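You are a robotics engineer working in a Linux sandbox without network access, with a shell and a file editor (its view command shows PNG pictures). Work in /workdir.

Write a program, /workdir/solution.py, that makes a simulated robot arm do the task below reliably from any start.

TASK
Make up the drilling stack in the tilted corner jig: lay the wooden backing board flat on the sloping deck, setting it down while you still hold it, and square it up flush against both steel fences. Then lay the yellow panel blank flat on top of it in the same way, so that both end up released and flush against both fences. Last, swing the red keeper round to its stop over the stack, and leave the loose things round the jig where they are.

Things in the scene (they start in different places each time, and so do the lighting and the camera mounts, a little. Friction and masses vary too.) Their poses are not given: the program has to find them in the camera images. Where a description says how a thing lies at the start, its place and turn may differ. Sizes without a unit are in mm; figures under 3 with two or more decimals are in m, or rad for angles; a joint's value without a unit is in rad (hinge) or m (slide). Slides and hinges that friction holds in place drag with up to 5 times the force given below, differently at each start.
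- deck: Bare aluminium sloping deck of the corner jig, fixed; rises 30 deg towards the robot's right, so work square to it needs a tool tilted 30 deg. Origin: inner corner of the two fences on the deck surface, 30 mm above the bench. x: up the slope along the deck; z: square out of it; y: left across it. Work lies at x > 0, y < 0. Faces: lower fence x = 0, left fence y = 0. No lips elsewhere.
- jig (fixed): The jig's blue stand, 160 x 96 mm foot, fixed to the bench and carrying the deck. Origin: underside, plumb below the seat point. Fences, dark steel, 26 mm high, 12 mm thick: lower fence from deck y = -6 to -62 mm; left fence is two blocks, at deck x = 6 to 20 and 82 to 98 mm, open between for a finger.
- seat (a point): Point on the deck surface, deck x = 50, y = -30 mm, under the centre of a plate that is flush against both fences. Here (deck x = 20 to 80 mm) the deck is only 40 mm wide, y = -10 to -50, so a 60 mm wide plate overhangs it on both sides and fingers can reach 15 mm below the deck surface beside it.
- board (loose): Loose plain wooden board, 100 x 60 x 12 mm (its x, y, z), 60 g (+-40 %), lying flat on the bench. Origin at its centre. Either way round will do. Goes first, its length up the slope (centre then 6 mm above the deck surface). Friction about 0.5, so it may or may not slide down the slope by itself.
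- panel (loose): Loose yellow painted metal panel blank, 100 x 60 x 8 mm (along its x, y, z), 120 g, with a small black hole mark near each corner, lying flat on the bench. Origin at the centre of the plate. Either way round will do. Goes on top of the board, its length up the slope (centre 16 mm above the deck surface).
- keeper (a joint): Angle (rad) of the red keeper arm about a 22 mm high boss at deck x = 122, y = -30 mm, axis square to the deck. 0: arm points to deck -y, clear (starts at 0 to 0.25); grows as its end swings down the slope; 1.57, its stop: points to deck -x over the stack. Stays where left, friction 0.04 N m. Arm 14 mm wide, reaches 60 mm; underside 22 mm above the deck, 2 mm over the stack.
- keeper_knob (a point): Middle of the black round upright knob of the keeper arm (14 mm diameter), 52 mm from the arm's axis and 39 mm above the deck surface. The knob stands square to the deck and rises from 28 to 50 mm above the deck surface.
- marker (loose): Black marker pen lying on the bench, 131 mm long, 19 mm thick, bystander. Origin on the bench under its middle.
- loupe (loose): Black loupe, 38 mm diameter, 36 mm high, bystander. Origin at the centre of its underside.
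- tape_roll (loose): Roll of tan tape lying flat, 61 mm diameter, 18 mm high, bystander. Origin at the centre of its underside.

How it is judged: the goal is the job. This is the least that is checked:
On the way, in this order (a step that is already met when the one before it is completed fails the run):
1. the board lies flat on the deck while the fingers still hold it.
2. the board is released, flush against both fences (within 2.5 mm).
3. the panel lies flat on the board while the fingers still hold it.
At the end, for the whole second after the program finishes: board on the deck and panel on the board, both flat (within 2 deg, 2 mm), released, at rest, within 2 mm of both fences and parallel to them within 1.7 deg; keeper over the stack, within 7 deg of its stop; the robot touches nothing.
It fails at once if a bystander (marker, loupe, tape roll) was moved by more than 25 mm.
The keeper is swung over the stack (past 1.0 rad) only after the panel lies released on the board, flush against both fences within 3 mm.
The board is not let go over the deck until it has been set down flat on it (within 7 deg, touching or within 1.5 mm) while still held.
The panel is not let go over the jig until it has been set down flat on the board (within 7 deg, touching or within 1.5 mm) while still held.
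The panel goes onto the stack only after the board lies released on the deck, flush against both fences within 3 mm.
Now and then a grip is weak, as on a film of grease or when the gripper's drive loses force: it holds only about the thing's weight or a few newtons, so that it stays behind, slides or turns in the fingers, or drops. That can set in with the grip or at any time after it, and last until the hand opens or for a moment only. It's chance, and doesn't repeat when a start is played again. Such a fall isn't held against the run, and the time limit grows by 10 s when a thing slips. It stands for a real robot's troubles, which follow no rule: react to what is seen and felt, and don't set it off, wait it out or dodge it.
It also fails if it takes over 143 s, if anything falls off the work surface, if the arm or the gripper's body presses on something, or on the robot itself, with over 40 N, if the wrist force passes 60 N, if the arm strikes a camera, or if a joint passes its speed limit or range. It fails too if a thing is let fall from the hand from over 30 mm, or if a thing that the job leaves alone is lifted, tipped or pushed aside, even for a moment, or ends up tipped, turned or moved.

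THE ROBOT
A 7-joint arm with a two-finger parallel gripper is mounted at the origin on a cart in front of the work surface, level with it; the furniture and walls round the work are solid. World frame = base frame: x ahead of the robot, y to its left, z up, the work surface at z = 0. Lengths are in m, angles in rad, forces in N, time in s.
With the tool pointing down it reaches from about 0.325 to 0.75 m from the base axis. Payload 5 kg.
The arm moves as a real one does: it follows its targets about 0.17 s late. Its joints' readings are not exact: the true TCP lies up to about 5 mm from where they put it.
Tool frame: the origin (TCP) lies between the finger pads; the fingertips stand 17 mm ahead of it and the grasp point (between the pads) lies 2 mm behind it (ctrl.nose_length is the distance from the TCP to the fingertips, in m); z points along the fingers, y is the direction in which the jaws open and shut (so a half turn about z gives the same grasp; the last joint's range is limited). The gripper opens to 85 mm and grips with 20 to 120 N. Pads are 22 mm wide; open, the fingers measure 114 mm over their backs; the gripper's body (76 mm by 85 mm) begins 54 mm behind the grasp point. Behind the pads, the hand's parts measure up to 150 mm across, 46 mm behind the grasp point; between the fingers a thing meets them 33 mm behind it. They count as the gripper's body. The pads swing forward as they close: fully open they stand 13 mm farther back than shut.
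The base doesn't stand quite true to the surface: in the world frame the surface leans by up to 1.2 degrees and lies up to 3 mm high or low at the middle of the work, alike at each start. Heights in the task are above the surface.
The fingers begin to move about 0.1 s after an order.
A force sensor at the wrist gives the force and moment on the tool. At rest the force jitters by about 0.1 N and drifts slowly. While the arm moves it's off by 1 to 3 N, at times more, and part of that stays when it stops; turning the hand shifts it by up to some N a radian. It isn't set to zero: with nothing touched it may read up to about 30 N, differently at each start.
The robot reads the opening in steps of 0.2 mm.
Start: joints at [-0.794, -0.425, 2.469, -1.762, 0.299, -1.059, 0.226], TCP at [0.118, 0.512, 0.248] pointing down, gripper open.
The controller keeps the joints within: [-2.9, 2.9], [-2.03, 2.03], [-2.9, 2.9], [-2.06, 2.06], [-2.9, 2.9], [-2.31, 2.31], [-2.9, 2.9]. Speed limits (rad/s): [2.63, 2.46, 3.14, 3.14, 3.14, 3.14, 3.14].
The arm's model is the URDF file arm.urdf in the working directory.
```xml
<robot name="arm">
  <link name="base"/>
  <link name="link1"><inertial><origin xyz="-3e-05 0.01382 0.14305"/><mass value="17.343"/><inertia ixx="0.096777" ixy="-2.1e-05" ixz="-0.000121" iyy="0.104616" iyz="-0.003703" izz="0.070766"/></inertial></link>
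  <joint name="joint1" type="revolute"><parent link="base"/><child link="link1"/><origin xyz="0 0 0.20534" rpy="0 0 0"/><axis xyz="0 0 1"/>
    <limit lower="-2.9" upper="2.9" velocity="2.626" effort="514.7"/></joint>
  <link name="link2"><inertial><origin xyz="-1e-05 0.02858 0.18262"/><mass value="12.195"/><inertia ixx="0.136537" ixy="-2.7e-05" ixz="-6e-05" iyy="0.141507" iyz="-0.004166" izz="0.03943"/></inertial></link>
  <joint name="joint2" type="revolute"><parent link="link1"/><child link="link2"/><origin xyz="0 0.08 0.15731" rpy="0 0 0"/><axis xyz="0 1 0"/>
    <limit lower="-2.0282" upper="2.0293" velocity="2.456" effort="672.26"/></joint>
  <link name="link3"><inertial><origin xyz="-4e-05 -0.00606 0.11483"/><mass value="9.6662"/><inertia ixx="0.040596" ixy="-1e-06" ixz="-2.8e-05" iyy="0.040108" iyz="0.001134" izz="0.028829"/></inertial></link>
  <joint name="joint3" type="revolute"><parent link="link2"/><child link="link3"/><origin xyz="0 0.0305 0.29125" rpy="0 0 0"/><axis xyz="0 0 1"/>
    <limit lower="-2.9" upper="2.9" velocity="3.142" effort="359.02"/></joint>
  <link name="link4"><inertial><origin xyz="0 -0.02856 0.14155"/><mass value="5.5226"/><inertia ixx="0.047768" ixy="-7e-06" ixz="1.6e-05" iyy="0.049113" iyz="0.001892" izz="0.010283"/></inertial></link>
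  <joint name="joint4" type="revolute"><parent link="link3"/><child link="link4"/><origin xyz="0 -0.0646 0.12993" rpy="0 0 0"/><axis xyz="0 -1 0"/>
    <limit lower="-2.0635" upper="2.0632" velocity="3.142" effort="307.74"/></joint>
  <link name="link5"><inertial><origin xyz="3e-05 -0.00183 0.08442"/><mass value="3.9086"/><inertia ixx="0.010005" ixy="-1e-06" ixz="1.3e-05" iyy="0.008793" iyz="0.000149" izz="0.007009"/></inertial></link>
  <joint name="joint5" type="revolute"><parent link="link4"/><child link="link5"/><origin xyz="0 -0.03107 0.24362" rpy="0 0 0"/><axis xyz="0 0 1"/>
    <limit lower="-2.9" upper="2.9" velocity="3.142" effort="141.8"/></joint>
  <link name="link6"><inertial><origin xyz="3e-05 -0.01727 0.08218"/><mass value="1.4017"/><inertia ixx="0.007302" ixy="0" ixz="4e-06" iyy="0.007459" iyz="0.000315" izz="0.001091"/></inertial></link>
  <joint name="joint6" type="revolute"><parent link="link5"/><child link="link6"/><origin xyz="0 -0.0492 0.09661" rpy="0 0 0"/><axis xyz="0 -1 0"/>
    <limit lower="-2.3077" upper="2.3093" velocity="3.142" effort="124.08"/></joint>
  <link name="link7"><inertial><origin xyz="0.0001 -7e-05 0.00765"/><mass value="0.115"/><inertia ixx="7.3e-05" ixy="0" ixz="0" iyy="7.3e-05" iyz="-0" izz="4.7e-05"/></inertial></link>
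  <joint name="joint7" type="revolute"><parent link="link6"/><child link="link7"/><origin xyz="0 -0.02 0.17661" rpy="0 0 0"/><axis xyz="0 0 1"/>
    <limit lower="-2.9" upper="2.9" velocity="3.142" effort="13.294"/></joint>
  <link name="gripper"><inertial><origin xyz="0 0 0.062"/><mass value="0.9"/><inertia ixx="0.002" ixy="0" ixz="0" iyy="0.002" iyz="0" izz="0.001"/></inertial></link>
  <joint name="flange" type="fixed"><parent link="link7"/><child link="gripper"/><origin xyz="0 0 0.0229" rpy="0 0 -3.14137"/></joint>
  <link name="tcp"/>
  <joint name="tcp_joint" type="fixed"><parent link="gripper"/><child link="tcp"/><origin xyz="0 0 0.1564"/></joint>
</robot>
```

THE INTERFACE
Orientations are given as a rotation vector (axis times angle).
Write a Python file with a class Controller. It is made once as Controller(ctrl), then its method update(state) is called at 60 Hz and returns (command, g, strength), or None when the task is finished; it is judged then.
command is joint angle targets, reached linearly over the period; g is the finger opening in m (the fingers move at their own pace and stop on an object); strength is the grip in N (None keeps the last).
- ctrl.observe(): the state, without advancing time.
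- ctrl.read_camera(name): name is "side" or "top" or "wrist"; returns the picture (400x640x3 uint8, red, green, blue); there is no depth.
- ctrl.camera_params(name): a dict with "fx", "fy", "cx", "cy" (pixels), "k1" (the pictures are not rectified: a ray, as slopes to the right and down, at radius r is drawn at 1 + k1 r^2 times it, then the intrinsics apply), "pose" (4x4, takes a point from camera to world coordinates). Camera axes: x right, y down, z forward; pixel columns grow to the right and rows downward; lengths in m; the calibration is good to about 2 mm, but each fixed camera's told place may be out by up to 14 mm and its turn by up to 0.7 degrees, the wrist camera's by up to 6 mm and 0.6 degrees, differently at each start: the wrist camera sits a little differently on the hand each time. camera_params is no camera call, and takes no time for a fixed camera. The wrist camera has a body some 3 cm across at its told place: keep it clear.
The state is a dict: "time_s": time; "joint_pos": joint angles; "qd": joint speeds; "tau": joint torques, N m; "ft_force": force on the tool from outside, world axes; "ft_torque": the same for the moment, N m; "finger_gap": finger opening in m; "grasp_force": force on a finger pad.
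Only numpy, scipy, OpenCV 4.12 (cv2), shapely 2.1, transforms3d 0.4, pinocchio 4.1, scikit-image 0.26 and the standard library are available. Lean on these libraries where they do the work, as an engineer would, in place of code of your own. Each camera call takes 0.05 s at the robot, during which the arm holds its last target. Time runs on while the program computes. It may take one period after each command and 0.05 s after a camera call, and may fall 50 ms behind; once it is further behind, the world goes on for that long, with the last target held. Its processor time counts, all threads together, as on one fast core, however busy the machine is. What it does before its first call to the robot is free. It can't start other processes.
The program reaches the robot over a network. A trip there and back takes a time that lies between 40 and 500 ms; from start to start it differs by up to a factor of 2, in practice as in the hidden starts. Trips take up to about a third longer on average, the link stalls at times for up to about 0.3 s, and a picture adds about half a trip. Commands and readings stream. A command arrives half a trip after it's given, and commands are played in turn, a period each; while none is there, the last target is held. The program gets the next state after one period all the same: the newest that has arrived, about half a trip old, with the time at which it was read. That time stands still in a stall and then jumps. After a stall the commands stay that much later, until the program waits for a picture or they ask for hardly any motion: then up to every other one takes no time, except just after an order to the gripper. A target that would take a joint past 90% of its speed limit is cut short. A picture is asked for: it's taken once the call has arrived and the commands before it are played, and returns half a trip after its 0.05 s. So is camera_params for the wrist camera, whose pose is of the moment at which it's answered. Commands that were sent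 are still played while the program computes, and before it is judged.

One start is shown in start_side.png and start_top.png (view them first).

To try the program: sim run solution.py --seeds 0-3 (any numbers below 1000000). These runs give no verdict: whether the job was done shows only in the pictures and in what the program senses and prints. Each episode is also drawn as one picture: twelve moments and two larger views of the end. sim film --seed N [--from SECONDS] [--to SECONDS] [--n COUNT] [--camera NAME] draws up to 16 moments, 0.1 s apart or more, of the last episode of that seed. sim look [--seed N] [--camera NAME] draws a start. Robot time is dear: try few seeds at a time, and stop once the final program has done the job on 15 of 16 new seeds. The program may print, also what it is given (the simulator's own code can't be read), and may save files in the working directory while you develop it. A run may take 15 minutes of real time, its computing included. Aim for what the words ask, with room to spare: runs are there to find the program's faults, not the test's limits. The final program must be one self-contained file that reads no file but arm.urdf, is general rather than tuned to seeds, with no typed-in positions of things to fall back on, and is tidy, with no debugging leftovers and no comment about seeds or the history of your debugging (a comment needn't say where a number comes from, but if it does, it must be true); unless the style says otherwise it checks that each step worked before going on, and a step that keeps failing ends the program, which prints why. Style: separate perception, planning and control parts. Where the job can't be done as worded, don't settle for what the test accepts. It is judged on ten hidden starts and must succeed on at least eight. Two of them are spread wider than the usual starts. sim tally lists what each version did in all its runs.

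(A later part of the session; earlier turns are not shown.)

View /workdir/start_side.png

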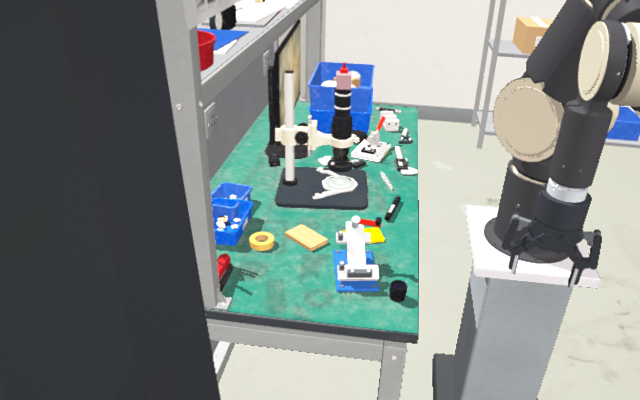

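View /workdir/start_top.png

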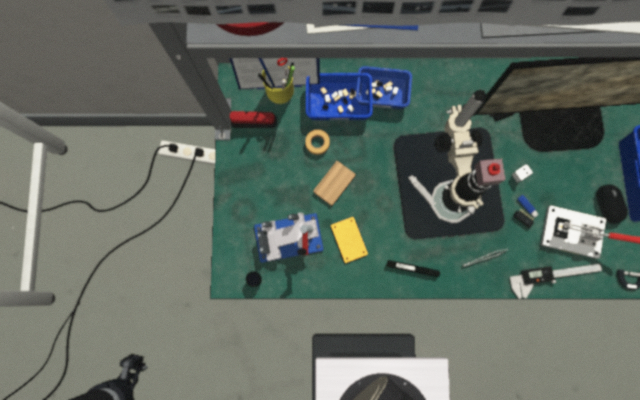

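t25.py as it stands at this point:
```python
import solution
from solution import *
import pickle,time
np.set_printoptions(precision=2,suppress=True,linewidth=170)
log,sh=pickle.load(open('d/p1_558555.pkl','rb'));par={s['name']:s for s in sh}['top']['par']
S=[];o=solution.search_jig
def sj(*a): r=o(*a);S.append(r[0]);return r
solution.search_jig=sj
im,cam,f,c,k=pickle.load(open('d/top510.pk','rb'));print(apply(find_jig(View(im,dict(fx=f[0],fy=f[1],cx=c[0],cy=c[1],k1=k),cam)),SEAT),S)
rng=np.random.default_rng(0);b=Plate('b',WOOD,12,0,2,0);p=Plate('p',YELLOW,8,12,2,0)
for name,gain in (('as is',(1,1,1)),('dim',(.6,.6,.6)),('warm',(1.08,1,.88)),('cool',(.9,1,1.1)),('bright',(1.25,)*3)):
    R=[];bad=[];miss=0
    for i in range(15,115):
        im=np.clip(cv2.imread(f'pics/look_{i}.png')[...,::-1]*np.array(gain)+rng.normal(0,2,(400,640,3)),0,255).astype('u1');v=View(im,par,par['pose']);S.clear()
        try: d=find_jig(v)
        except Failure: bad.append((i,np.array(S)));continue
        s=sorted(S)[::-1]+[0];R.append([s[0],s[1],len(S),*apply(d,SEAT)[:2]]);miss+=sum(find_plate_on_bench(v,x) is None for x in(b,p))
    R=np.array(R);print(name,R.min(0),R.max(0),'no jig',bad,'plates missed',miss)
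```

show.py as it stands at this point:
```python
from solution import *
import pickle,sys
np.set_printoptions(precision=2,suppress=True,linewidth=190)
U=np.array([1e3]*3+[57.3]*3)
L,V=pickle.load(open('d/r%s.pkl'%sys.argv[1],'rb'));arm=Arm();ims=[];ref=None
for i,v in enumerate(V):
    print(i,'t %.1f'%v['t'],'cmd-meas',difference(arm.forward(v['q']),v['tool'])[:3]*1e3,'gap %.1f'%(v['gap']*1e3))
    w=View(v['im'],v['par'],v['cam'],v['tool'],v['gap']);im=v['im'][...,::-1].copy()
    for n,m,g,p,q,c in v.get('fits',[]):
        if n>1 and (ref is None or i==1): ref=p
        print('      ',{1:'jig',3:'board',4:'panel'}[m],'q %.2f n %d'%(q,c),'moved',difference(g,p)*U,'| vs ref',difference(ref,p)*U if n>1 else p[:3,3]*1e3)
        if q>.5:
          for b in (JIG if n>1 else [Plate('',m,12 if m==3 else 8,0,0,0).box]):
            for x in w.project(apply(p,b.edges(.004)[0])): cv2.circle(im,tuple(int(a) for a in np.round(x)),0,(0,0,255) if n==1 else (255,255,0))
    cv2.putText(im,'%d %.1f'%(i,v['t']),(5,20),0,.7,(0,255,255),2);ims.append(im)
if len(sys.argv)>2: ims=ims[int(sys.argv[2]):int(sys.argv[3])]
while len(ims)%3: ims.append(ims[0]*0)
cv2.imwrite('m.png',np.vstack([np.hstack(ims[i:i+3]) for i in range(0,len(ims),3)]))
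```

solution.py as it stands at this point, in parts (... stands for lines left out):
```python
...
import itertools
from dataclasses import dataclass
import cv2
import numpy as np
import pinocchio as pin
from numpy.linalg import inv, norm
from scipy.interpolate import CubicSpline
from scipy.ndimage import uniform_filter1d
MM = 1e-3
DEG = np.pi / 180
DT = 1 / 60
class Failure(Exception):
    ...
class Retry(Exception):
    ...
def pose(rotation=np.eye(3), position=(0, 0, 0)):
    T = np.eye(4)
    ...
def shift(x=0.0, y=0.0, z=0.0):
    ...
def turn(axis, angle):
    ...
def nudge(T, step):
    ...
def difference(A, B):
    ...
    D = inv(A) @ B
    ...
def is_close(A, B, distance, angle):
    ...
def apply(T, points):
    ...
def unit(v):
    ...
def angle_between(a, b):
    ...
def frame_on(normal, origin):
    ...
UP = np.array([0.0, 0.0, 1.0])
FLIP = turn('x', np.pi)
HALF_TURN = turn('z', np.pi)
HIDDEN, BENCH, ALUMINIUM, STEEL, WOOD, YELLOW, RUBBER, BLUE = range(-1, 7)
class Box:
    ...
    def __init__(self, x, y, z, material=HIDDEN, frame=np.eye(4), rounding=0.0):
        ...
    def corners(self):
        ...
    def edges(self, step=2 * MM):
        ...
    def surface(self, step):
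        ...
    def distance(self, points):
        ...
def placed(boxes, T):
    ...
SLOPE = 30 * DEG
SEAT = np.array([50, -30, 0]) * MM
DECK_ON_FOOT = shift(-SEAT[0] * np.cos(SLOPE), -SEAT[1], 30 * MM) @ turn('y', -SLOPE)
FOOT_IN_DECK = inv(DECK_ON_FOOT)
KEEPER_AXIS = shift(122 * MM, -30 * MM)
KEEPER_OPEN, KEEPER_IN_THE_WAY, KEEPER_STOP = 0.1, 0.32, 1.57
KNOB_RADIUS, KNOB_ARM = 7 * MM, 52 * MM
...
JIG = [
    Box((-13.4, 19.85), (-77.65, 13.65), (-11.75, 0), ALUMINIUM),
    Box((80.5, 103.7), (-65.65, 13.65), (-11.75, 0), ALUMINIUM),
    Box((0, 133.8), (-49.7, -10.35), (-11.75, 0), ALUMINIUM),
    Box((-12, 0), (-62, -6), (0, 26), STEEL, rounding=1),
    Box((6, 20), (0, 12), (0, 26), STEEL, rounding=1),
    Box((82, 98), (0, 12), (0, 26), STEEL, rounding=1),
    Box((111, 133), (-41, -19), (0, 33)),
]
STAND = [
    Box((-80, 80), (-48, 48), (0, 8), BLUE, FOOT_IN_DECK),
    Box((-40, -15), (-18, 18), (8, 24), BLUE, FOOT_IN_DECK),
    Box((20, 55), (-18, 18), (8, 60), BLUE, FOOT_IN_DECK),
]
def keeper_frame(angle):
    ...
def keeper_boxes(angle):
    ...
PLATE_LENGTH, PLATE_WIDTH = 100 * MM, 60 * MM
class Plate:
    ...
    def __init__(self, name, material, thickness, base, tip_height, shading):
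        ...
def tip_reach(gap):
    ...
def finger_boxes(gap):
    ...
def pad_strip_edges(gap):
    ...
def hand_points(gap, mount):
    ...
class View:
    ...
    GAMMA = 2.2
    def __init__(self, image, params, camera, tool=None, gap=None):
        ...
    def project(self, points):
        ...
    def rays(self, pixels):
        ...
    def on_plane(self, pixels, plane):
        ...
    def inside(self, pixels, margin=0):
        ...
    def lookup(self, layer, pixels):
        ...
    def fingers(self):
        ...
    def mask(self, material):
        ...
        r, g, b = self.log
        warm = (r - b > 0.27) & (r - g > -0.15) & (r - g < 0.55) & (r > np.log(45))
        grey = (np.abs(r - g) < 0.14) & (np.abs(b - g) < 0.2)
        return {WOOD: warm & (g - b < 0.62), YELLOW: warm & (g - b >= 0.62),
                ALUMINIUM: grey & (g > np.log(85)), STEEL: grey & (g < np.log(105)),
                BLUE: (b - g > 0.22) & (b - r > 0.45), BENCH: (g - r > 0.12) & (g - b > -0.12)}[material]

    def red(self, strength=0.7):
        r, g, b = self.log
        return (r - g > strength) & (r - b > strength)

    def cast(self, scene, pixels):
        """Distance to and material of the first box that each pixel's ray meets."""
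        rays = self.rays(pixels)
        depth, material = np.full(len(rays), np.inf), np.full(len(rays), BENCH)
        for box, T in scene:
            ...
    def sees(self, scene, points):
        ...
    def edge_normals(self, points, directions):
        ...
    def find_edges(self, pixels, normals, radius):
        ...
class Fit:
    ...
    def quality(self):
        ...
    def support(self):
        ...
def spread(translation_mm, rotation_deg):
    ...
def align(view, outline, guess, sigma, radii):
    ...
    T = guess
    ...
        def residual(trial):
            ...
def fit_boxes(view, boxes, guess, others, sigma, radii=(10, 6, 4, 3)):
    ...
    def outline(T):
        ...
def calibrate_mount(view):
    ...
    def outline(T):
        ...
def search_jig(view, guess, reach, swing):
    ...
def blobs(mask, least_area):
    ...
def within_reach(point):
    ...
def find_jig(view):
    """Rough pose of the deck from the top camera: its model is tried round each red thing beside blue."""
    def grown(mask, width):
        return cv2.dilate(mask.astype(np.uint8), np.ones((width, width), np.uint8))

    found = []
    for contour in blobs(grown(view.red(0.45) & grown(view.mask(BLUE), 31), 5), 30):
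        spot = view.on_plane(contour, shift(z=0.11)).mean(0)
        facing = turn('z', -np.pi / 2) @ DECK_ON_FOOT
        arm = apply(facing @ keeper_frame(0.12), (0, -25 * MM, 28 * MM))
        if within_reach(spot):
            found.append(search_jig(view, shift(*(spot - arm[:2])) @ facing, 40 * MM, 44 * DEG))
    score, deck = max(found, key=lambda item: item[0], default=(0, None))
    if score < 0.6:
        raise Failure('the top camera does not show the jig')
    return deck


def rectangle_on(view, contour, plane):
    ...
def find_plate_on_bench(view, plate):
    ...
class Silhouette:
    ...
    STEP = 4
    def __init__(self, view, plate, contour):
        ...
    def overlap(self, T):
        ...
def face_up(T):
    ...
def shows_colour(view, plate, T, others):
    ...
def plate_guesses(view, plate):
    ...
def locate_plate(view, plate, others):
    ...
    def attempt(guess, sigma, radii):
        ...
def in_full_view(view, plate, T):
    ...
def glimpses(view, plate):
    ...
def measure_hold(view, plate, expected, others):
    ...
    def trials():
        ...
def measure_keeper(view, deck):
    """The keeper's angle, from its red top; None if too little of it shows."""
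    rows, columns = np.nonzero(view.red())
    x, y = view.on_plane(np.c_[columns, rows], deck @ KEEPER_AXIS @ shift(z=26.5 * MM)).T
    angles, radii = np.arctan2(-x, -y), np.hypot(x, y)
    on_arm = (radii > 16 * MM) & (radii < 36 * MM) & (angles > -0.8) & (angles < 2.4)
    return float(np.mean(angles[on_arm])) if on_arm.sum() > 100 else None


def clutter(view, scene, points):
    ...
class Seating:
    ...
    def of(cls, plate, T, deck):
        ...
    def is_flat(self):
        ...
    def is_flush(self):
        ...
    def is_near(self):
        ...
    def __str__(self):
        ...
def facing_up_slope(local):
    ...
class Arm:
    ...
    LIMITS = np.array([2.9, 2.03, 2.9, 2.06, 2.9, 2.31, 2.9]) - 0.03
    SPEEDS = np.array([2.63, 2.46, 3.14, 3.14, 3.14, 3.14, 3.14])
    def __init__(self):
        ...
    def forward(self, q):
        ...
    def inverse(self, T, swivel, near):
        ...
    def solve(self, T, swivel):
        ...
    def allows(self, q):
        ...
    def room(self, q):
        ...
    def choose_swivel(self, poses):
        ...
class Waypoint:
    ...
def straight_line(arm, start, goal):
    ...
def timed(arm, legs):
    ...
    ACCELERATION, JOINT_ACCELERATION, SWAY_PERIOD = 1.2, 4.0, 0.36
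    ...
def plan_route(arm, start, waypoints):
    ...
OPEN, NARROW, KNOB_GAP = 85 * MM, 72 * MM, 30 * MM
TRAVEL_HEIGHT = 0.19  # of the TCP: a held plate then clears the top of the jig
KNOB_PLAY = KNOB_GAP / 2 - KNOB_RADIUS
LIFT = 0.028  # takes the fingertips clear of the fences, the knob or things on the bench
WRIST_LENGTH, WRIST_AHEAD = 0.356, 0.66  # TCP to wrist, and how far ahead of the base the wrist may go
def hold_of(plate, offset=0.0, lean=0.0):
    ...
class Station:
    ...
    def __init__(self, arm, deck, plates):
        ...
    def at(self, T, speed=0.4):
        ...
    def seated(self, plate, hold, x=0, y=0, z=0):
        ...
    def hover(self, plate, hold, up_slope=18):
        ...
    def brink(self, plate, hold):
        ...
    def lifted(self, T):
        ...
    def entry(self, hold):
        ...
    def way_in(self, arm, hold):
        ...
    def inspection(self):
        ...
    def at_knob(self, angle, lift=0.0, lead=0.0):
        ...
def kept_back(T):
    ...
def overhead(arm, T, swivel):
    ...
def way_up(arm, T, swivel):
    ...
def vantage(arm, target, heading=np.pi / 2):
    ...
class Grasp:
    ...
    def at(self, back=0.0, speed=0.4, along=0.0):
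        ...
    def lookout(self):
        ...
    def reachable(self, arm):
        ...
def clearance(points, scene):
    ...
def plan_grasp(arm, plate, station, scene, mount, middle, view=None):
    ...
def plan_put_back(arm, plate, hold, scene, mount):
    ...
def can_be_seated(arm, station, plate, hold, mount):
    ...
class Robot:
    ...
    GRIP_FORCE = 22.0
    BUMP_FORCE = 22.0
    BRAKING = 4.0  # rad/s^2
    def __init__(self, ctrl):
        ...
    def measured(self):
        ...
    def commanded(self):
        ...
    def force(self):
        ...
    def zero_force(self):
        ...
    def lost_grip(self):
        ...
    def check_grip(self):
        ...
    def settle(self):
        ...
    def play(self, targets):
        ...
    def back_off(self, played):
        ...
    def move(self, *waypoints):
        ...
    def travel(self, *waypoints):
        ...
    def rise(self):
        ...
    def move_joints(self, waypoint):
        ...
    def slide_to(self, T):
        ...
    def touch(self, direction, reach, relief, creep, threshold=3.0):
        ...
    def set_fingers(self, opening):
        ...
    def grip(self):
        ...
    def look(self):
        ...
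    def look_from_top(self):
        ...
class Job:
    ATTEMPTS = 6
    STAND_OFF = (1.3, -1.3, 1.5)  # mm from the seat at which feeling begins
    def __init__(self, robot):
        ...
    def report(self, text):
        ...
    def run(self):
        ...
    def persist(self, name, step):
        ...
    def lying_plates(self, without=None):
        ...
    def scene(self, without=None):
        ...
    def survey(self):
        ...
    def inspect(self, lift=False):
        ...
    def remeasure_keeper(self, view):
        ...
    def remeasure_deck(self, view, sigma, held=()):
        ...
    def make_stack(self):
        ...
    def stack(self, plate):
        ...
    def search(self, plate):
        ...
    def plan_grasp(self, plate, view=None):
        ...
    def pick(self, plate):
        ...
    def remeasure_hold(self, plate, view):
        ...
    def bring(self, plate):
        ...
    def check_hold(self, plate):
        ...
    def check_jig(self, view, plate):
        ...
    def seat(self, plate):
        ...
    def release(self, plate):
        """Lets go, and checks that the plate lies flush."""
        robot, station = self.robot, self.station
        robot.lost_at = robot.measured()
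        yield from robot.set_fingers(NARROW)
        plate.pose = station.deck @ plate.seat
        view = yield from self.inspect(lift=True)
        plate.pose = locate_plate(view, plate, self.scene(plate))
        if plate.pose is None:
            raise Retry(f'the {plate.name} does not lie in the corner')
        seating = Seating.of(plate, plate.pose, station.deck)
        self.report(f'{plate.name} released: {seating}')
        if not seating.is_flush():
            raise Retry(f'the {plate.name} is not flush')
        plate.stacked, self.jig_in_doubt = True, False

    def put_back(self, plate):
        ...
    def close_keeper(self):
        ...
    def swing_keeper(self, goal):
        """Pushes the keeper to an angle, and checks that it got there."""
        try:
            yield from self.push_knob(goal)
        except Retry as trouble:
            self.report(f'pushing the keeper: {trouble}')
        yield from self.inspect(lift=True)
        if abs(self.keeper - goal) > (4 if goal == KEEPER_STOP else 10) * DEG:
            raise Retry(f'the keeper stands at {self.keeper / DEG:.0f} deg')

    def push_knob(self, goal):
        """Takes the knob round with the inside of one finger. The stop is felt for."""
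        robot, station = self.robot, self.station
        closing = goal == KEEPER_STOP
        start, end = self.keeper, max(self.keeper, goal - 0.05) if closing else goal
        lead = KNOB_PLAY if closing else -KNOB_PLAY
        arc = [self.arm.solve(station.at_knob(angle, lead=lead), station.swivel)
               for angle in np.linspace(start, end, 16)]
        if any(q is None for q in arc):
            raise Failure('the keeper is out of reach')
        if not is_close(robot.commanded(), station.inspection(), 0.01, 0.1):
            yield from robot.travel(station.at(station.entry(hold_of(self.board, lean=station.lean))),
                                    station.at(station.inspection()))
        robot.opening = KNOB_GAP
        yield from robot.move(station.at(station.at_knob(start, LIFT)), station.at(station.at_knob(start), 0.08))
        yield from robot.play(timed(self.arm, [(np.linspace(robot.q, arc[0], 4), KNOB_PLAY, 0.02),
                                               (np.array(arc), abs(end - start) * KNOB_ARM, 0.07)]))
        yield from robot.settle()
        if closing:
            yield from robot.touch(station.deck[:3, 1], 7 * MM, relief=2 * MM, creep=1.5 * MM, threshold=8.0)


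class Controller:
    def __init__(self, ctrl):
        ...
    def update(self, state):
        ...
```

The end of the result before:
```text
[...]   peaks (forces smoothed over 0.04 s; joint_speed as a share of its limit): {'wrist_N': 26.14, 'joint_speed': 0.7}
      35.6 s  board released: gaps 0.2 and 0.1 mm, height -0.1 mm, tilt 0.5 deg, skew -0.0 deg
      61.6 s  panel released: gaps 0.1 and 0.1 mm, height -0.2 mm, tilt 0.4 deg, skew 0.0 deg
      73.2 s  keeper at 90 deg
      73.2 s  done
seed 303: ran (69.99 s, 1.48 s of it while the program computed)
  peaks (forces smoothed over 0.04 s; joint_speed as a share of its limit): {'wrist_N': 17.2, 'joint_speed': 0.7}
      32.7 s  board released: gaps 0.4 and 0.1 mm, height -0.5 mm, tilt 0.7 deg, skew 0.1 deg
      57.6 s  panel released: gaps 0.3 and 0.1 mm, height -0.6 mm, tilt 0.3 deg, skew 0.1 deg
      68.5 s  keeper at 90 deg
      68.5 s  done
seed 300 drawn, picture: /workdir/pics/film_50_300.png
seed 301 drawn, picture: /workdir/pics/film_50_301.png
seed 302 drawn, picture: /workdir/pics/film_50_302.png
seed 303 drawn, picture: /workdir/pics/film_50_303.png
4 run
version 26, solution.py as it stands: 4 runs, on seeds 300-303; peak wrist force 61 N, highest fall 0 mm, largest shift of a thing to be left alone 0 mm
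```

```bash
cd /workdir; sim film --seed 301 --from 72.5 --to 88.03 --n 16 --camera wrist; sim film --seed 300 --from 16 --to 31 --n 16 --camera wrist
```

View /workdir/pics/film_50_301.png

```text
picture: /workdir/pics/part_28_301.png
picture: /workdir/pics/part_29_300.png
```

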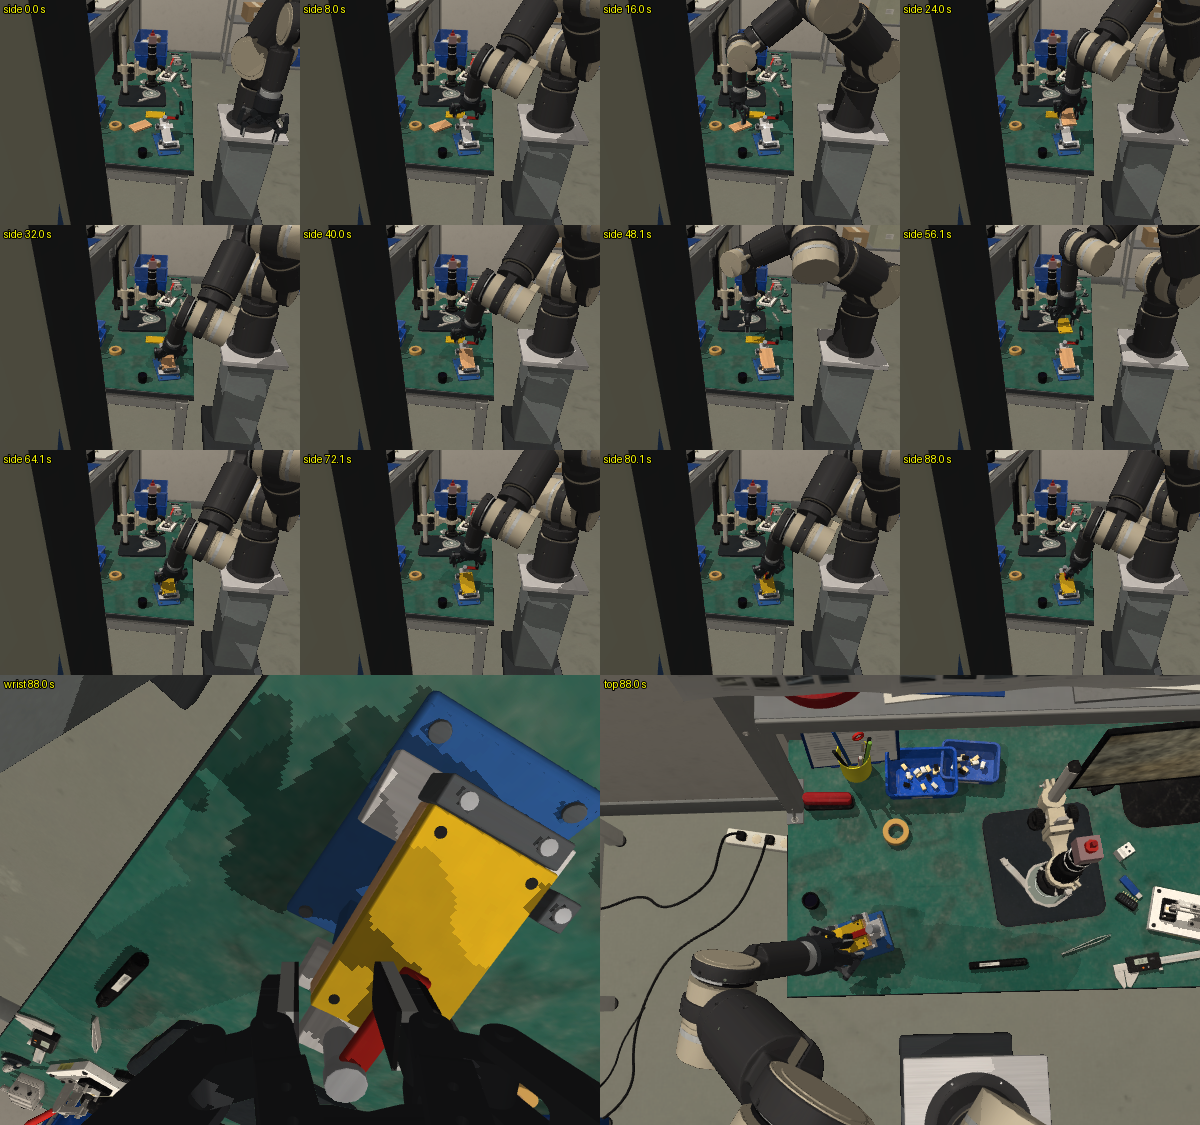

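View /workdir/pics/part_28_301.png

```bash
cd /workdir; cat > t30.py <<'EOF'
from solution import *
import pickle,glob
for f in sorted(glob.glob('d/r*.pkl')):
    L,V=pickle.load(open(f,'rb'));o=[]
    for v in V[1:]:
        J=[x for x in v.get('fits',[]) if x[0]>1]
        if v['gap']<.08 or not J: continue
        w=View(v['im'],v['par'],v['cam'],v['tool'],v['gap']);deck=J[0][3]
        rows,cols=np.nonzero(w.red());x,y=w.on_plane(np.c_[cols,rows],deck@KEEPER_AXIS@shift(z=26.5*MM)).T
        a,r=np.arctan2(-x,-y),np.hypot(x,y);on=(r>.016)&(r<.036)&(a>-.8)&(a<2.4)
        px=np.c_[cols,rows][on];R,G,B=(w.lookup(l,px) for l in w.log)
        o.append('%d n=%d rg %.2f'%(np.mean(a[on])/DEG if on.any() else -99,on.sum(),np.median(R-G) if on.any() else 0))
    print(f,o)
EOF
python t30.py 2>/dev/null
```

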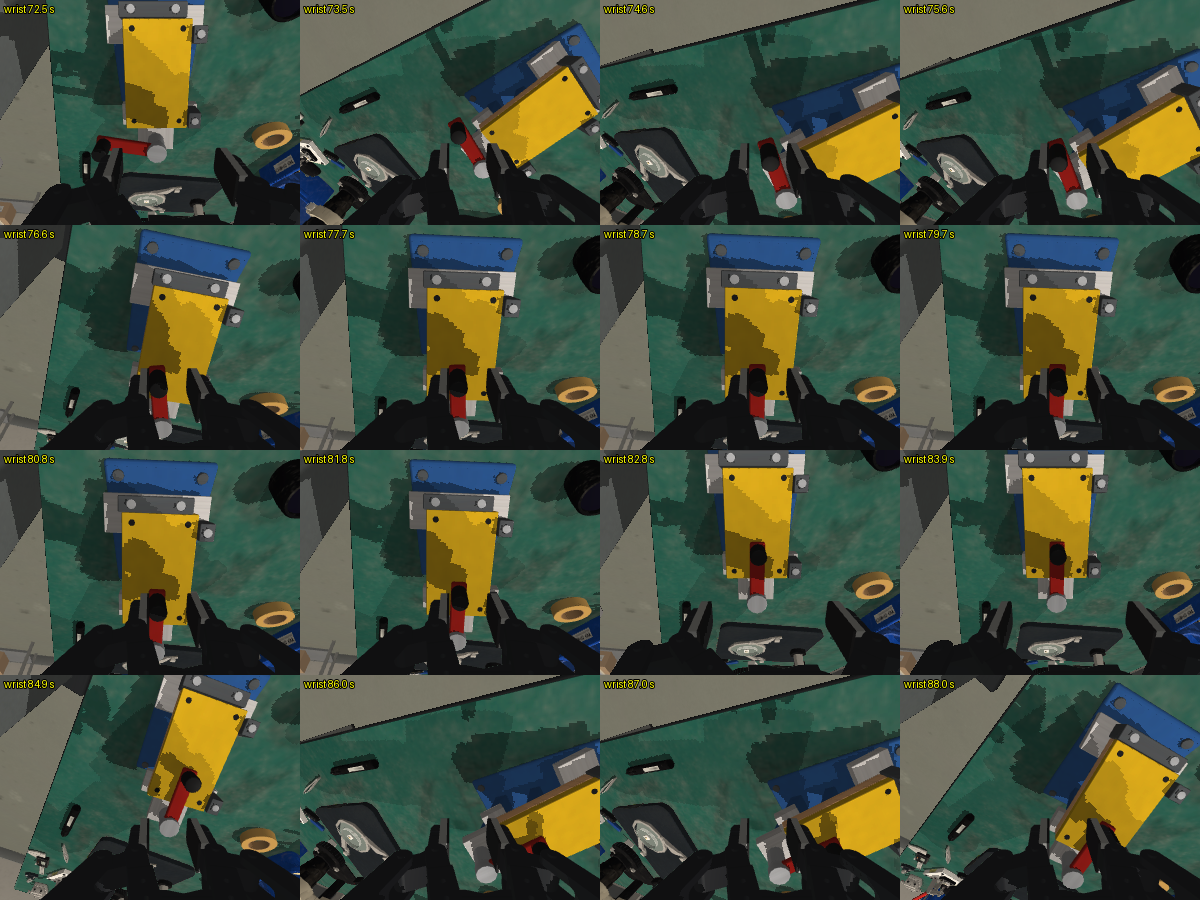

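```text
d/r103.pkl ['4 n=1076 rg 1.17', '5 n=1062 rg 1.17', '5 n=1062 rg 1.17', '90 n=1097 rg 1.16']
d/r1137.pkl ['11 n=1080 rg 1.12', '11 n=1064 rg 1.11', '11 n=1064 rg 1.12', '90 n=1054 rg 1.11']
d/r1153.pkl ['13 n=1053 rg 1.04', '13 n=1066 rg 1.04', '13 n=1058 rg 1.04', '90 n=1069 rg 0.94']
d/r1174.pkl ['1 n=1035 rg 1.19', '1 n=1029 rg 1.19', '1 n=1017 rg 1.19', '89 n=1058 rg 1.18']
d/r1392.pkl ['4 n=955 rg 0.98', '5 n=960 rg 1.00', '5 n=948 rg 0.98', '89 n=1017 rg 0.85']
d/r1591.pkl ['1 n=1070 rg 1.20', '1 n=1069 rg 1.19', '1 n=1060 rg 1.18', '89 n=1121 rg 1.18']
d/r1650.pkl ['8 n=1056 rg 1.03', '8 n=1041 rg 1.02']
d/r2083.pkl ['15 n=1017 rg 1.19', '14 n=1036 rg 1.18', '14 n=1048 rg 1.19', '90 n=1027 rg 1.18']
d/r246.pkl ['5 n=1102 rg 1.18', '5 n=1084 rg 1.17', '5 n=1093 rg 1.16', '90 n=1077 rg 1.15']
d/r250.pkl ['12 n=1045 rg 1.16', '12 n=1033 rg 1.16', '12 n=1033 rg 1.16', '90 n=1046 rg 1.15']
d/r2506.pkl ['10 n=1013 rg 1.16', '9 n=1026 rg 1.15', '9 n=1025 rg 1.15', '89 n=1073 rg 1.15']
d/r2513.pkl ['7 n=1022 rg 1.14', '7 n=1025 rg 1.13', '7 n=1024 rg 1.14', '90 n=1062 rg 1.15']
d/r2592.pkl ['13 n=1048 rg 1.16', '13 n=1103 rg 1.15', '13 n=1106 rg 1.16', '89 n=1122 rg 1.15']
d/r2632.pkl ['5 n=1097 rg 1.12', '5 n=1060 rg 1.12', '5 n=1067 rg 1.11', '89 n=1119 rg 1.10']
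d/r2815.pkl ['8 n=1106 rg 1.23', '8 n=1098 rg 1.24', '8 n=1094 rg 1.24', '89 n=1115 rg 1.23']
d/r2932.pkl ['12 n=952 rg 0.92', '12 n=950 rg 0.92', '13 n=974 rg 0.95', '90 n=1022 rg 0.83']
d/r3209.pkl ['2 n=1060 rg 1.13', '2 n=1069 rg 1.12', '2 n=1065 rg 1.13', '90 n=1092 rg 1.12']
d/r3445.pkl ['5 n=885 rg 0.90', '5 n=901 rg 0.92', '5 n=929 rg 0.96', '90 n=1020 rg 0.82']
d/r3744.pkl ['5 n=960 rg 0.97']
d/r3930.pkl ['1 n=1068 rg 1.18', '1 n=1063 rg 1.18', '0 n=1065 rg 1.19', '90 n=1121 rg 1.18']
d/r397070.pkl ['15 n=1057 rg 1.12', '14 n=1055 rg 1.13', '14 n=1054 rg 1.13', '89 n=1022 rg 0.89']
d/r4498.pkl ['8 n=1032 rg 1.22', '8 n=1011 rg 1.22', '8 n=1009 rg 1.21', '90 n=1044 rg 1.15']
d/r5340.pkl ['1 n=1047 rg 1.19', '1 n=1035 rg 1.19', '1 n=1044 rg 1.19', '89 n=1080 rg 1.20']
d/r5843.pkl ['12 n=1077 rg 1.15', '12 n=1077 rg 1.13', '12 n=1074 rg 1.14', '89 n=1095 rg 1.12']
d/r5942.pkl ['1 n=998 rg 1.14', '2 n=997 rg 1.14', '2 n=995 rg 1.13', '89 n=1054 rg 1.12']
d/r6249.pkl ['4 n=1069 rg 1.20', '4 n=1058 rg 1.20', '4 n=1061 rg 1.20', '89 n=1084 rg 1.19']
d/r6311.pkl ['3 n=1061 rg 0.97', '3 n=1048 rg 0.98', '3 n=1040 rg 0.98', '89 n=1089 rg 0.96']
d/r6911.pkl ['4 n=931 rg 0.94', '4 n=961 rg 0.96', '4 n=966 rg 0.98', '89 n=1037 rg 0.95']
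d/r6914.pkl ['2 n=981 rg 1.05', '2 n=967 rg 1.05', '2 n=977 rg 1.07', '90 n=1005 rg 0.99']
d/r7277.pkl ['7 n=1118 rg 1.18', '7 n=1109 rg 1.17', '7 n=1108 rg 1.17', '89 n=1150 rg 1.16']
```

```bash
cd /workdir; python - <<'EOF'
s=open('solution.py').read()
def rep(a,b):
    global s
    assert s.count(a)==1,(s.count(a),a)
    s=s.replace(a,b)
rep('''    def red(self, strength=0.7):
        r, g, b = self.log
        return (r - g > strength) & (r - b > strength)
''','''    def red(self):
        """Pixels of the keeper's colour. Unlike shaded yellow, it has about as much blue in it as green."""
        r, g, b = self.log
        return (r - g > 0.4) & (r - b > 0.4) & (g - b < 0.55)
''')
rep("view.red(0.45)","view.red()")
rep('''        yield from self.inspect(lift=True)
        if abs(self.keeper - goal)''','''        view = yield from self.inspect(lift=True)
        if not self.remeasure_keeper(view):
            yield from self.find_keeper()
        if abs(self.keeper - goal)''')
rep('''    def push_knob(self, goal):''','''    def find_keeper(self):
        """Looks at the keeper from other sides. It is not safe to push it again without knowing its angle."""
        robot, station = self.robot, self.station
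        for yaw in (-25 * DEG, 25 * DEG):
            yield from robot.move(station.at(station.inspection() @ turn('z', yaw) @ shift(z=-0.02)))
            if self.remeasure_keeper((yield from robot.look())):
                return
        raise Failure('the keeper cannot be made out')

    def push_knob(self, goal):''')
open('solution.py','w').write(s)
EOF
python t30.py 2>/dev/null | cut -c1-130 | head -12; OMP_NUM_THREADS=1 python t25.py | head -3
cat solution.py wrap.py > dev.py; sim run dev.py --seeds 301 | grep -v 'touch True\|mount \[\|drawn' | tee o.txt
```

View /workdir/pics/part_29_300.png

```text
d/r103.pkl ['4 n=1117 rg 1.17', '5 n=1113 rg 1.17', '4 n=1113 rg 1.17', '89 n=1126 rg 1.16']
d/r1137.pkl ['10 n=1121 rg 1.12', '11 n=1103 rg 1.11', '11 n=1107 rg 1.12', '90 n=1099 rg 1.11']
d/r1153.pkl ['13 n=1136 rg 1.04', '14 n=1148 rg 1.04', '14 n=1146 rg 1.03', '90 n=1153 rg 0.94']
d/r1174.pkl ['1 n=1063 rg 1.19', '1 n=1057 rg 1.19', '1 n=1062 rg 1.19', '90 n=1083 rg 1.18']
d/r1392.pkl ['5 n=1063 rg 0.98', '5 n=1061 rg 0.99', '5 n=1050 rg 0.98', '89 n=1102 rg 0.85']
d/r1591.pkl ['0 n=1119 rg 1.20', '1 n=1104 rg 1.19', '1 n=1094 rg 1.18', '89 n=1147 rg 1.18']
d/r1650.pkl ['8 n=1145 rg 1.02', '8 n=1134 rg 1.01']
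d/r2083.pkl ['15 n=1078 rg 1.19', '14 n=1082 rg 1.18', '14 n=1089 rg 1.19', '90 n=1060 rg 1.18']
d/r246.pkl ['5 n=1139 rg 1.18', '5 n=1121 rg 1.17', '5 n=1130 rg 1.16', '90 n=1128 rg 1.15']
d/r250.pkl ['12 n=1100 rg 1.16', '12 n=1082 rg 1.16', '12 n=1079 rg 1.16', '89 n=1092 rg 1.15']
d/r2506.pkl ['10 n=1072 rg 1.16', '9 n=1067 rg 1.15', '10 n=1068 rg 1.15', '89 n=1093 rg 1.15']
d/r2513.pkl ['7 n=1092 rg 1.14', '7 n=1079 rg 1.13', '7 n=1081 rg 1.14', '90 n=1094 rg 1.15']
[0.52 0.32 0.05] [np.float32(0.80985755), np.float32(0.5130238)]
as is [0.71 0.   1.   0.39 0.19] [0.8  0.53 2.   0.63 0.36] no jig [] plates missed 0
dim [0.66 0.   1.   0.39 0.18] [0.8  0.53 2.   0.63 0.36] no jig [] plates missed 0
seed 301: ran (98.74 s, 2.21 s of it while the program computed)
  peaks (forces smoothed over 0.04 s; joint_speed as a share of its limit): {'wrist_N': 26.61, 'joint_speed': 0.7}
  printed:
          grip 17.8 s gap 59.5 [-1.08 -0.04 18.56] hold [-0.   0.   8.4]
      19.2 s  making the stack: the plate slipped out of the fingers
          grip 28.8 s gap 59.5 [-2.13 -0.42 11.48] hold [-0.   0.   8.4]
          hold [ 0.5  -0.06  0.07  0.02  0.05 -0.08] 1.00 81
          hold [-0.06 -0.03  0.25  0.05 -0.02  0.02] 0.92 88
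          hold [ 0.02  0.02 -0.04 -0.01 -0.    0.03] 0.97 76
          hold [ 0.07 -0.02 -0.1  -0.01 -0.04  0.16] 0.85 54
      51.0 s  board set down: height 0.2 mm, tilt 0.1 deg
      54.6 s  board released: gaps 0.3 and 0.2 mm, height -0.9 mm, tilt 1.0 deg, skew -0.3 deg
          grip 64.1 s gap 59.3 [-3.68  0.42 18.76] hold [-0.   0.   9.7]
          hold [ 0.11  0.06 -0.15 -0.06 -0.01 -0.14] 0.99 70
          hold [ 0.12  0.04 -0.3  -0.02 -0.08 -0.01] 1.00 37
      82.1 s  panel set down: height -0.5 mm, tilt 0.2 deg
      85.5 s  panel released: gaps 0.3 and 0.0 mm, height -0.4 mm, tilt 0.8 deg, skew -0.2 deg
      97.1 s  keeper at 91 deg
      97.1 s  done
       log 864 lean 0.0 swivel -2.220446049250313e-16 jig [0.43 0.32 0.03]
1 run
```

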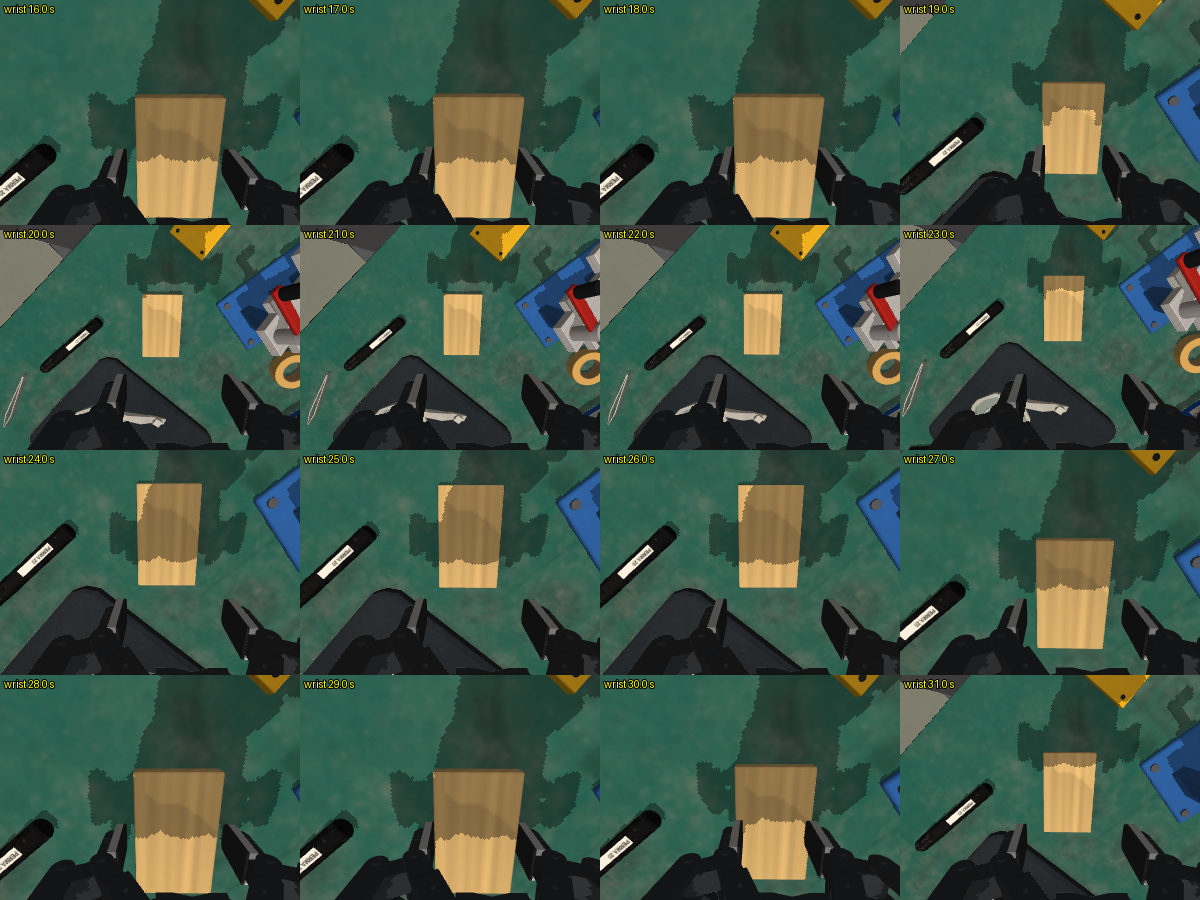

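```bash
cd /workdir; python t30.py 2>/dev/null | grep r864; cat > t31.py <<'EOF'
from solution import *
import pickle,sys
np.set_printoptions(precision=1,suppress=True,linewidth=190)
arm=Arm()
for f in sys.argv[1:]:
    L,V=pickle.load(open('d/r%s.pkl'%f,'rb'))
    for i in range(1,len(L)):
        if 'grip' in L[i-1][3] and 'grip' not in L[i][3]:
            z0=arm.forward(np.array(L[i][0]['joint_pos']))[2,3]
            print(f,'t %.1f'%L[i][0]['time_s'],' | '.join('z%.0f g%.1f F%.0f'%((arm.forward(np.array(l[0]['joint_pos']))[2,3]-z0)*1e3,l[0]['finger_gap']*1e3,l[0]['grasp_force']) for l in L[i:i+110:12]))
EOF
python t31.py 864 1137 3209; python show.py 864 >/dev/null
```

View /workdir/m.png

```text
d/r864.pkl ['9 n=1057 rg 0.87', '10 n=1049 rg 0.89', '10 n=1044 rg 0.92', '90 n=421 rg 0.51']
864 t 17.8 z0 g59.5 F22 | z-0 g59.9 F7 | z-0 g59.9 F6 | z-0 g59.9 F6 | z-0 g59.9 F6 | z1 g59.9 F5 | z8 g59.9 F4 | z18 g45.1 F0 | z26 g45.1 F0 | z46 g45.1 F0
864 t 28.8 z0 g59.5 F21 | z-0 g59.5 F21 | z-0 g59.5 F21 | z-0 g59.5 F21 | z0 g59.5 F21 | z2 g59.3 F24 | z9 g59.3 F24 | z17 g59.3 F24 | z25 g59.3 F24 | z42 g59.3 F24
864 t 64.1 z0 g59.3 F21 | z-0 g59.3 F21 | z0 g59.3 F21 | z0 g59.3 F21 | z0 g59.3 F21 | z2 g59.2 F24 | z8 g59.2 F24 | z18 g59.2 F24 | z26 g59.2 F24 | z43 g59.2 F24
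1137 t 14.4 z0 g59.5 F20 | z0 g59.5 F20 | z-0 g59.5 F20 | z0 g59.5 F20 | z1 g59.3 F24 | z5 g59.3 F24 | z14 g59.3 F24 | z23 g59.3 F24 | z36 g59.3 F24 | z76 g59.3 F24
1137 t 37.7 z0 g59.3 F23 | z-0 g59.3 F23 | z-0 g59.3 F23 | z-0 g59.3 F23 | z0 g59.2 F24 | z4 g59.2 F24 | z15 g59.2 F24 | z23 g53.5 F0 | z34 g45.1 F0 | z68 g45.1 F0
1137 t 47.2 z0 g59.3 F23 | z-0 g59.3 F23 | z-0 g59.3 F23 | z-0 g59.3 F23 | z0 g59.2 F24 | z5 g59.2 F24 | z15 g59.2 F24 | z24 g59.2 F24 | z36 g59.2 F24 | z71 g59.2 F24
3209 t 17.1 z0 g59.5 F21 | z0 g59.5 F21 | z-0 g59.5 F21 | z0 g59.5 F20 | z6 g59.3 F24 | z37 g59.3 F24 | z98 g59.3 F24 | z155 g59.3 F24 | z172 g59.3 F24 | z171 g59.3 F24
3209 t 40.6 z0 g59.3 F21 | z-0 g59.3 F21 | z-0 g59.7 F8 | z-0 g59.7 F8 | z6 g59.7 F3 | z44 g45.1 F0 | z107 g45.1 F0 | z156 g45.1 F0 | z170 g45.1 F0 | z168 g56.9 F0
3209 t 49.5 z0 g59.3 F23 | z0 g59.3 F23 | z0 g59.3 F23 | z0 g59.3 F23 | z1 g59.2 F24 | z27 g59.2 F24 | z85 g59.2 F24 | z145 g59.2 F24 | z172 g59.2 F24 | z172 g59.2 F24
```

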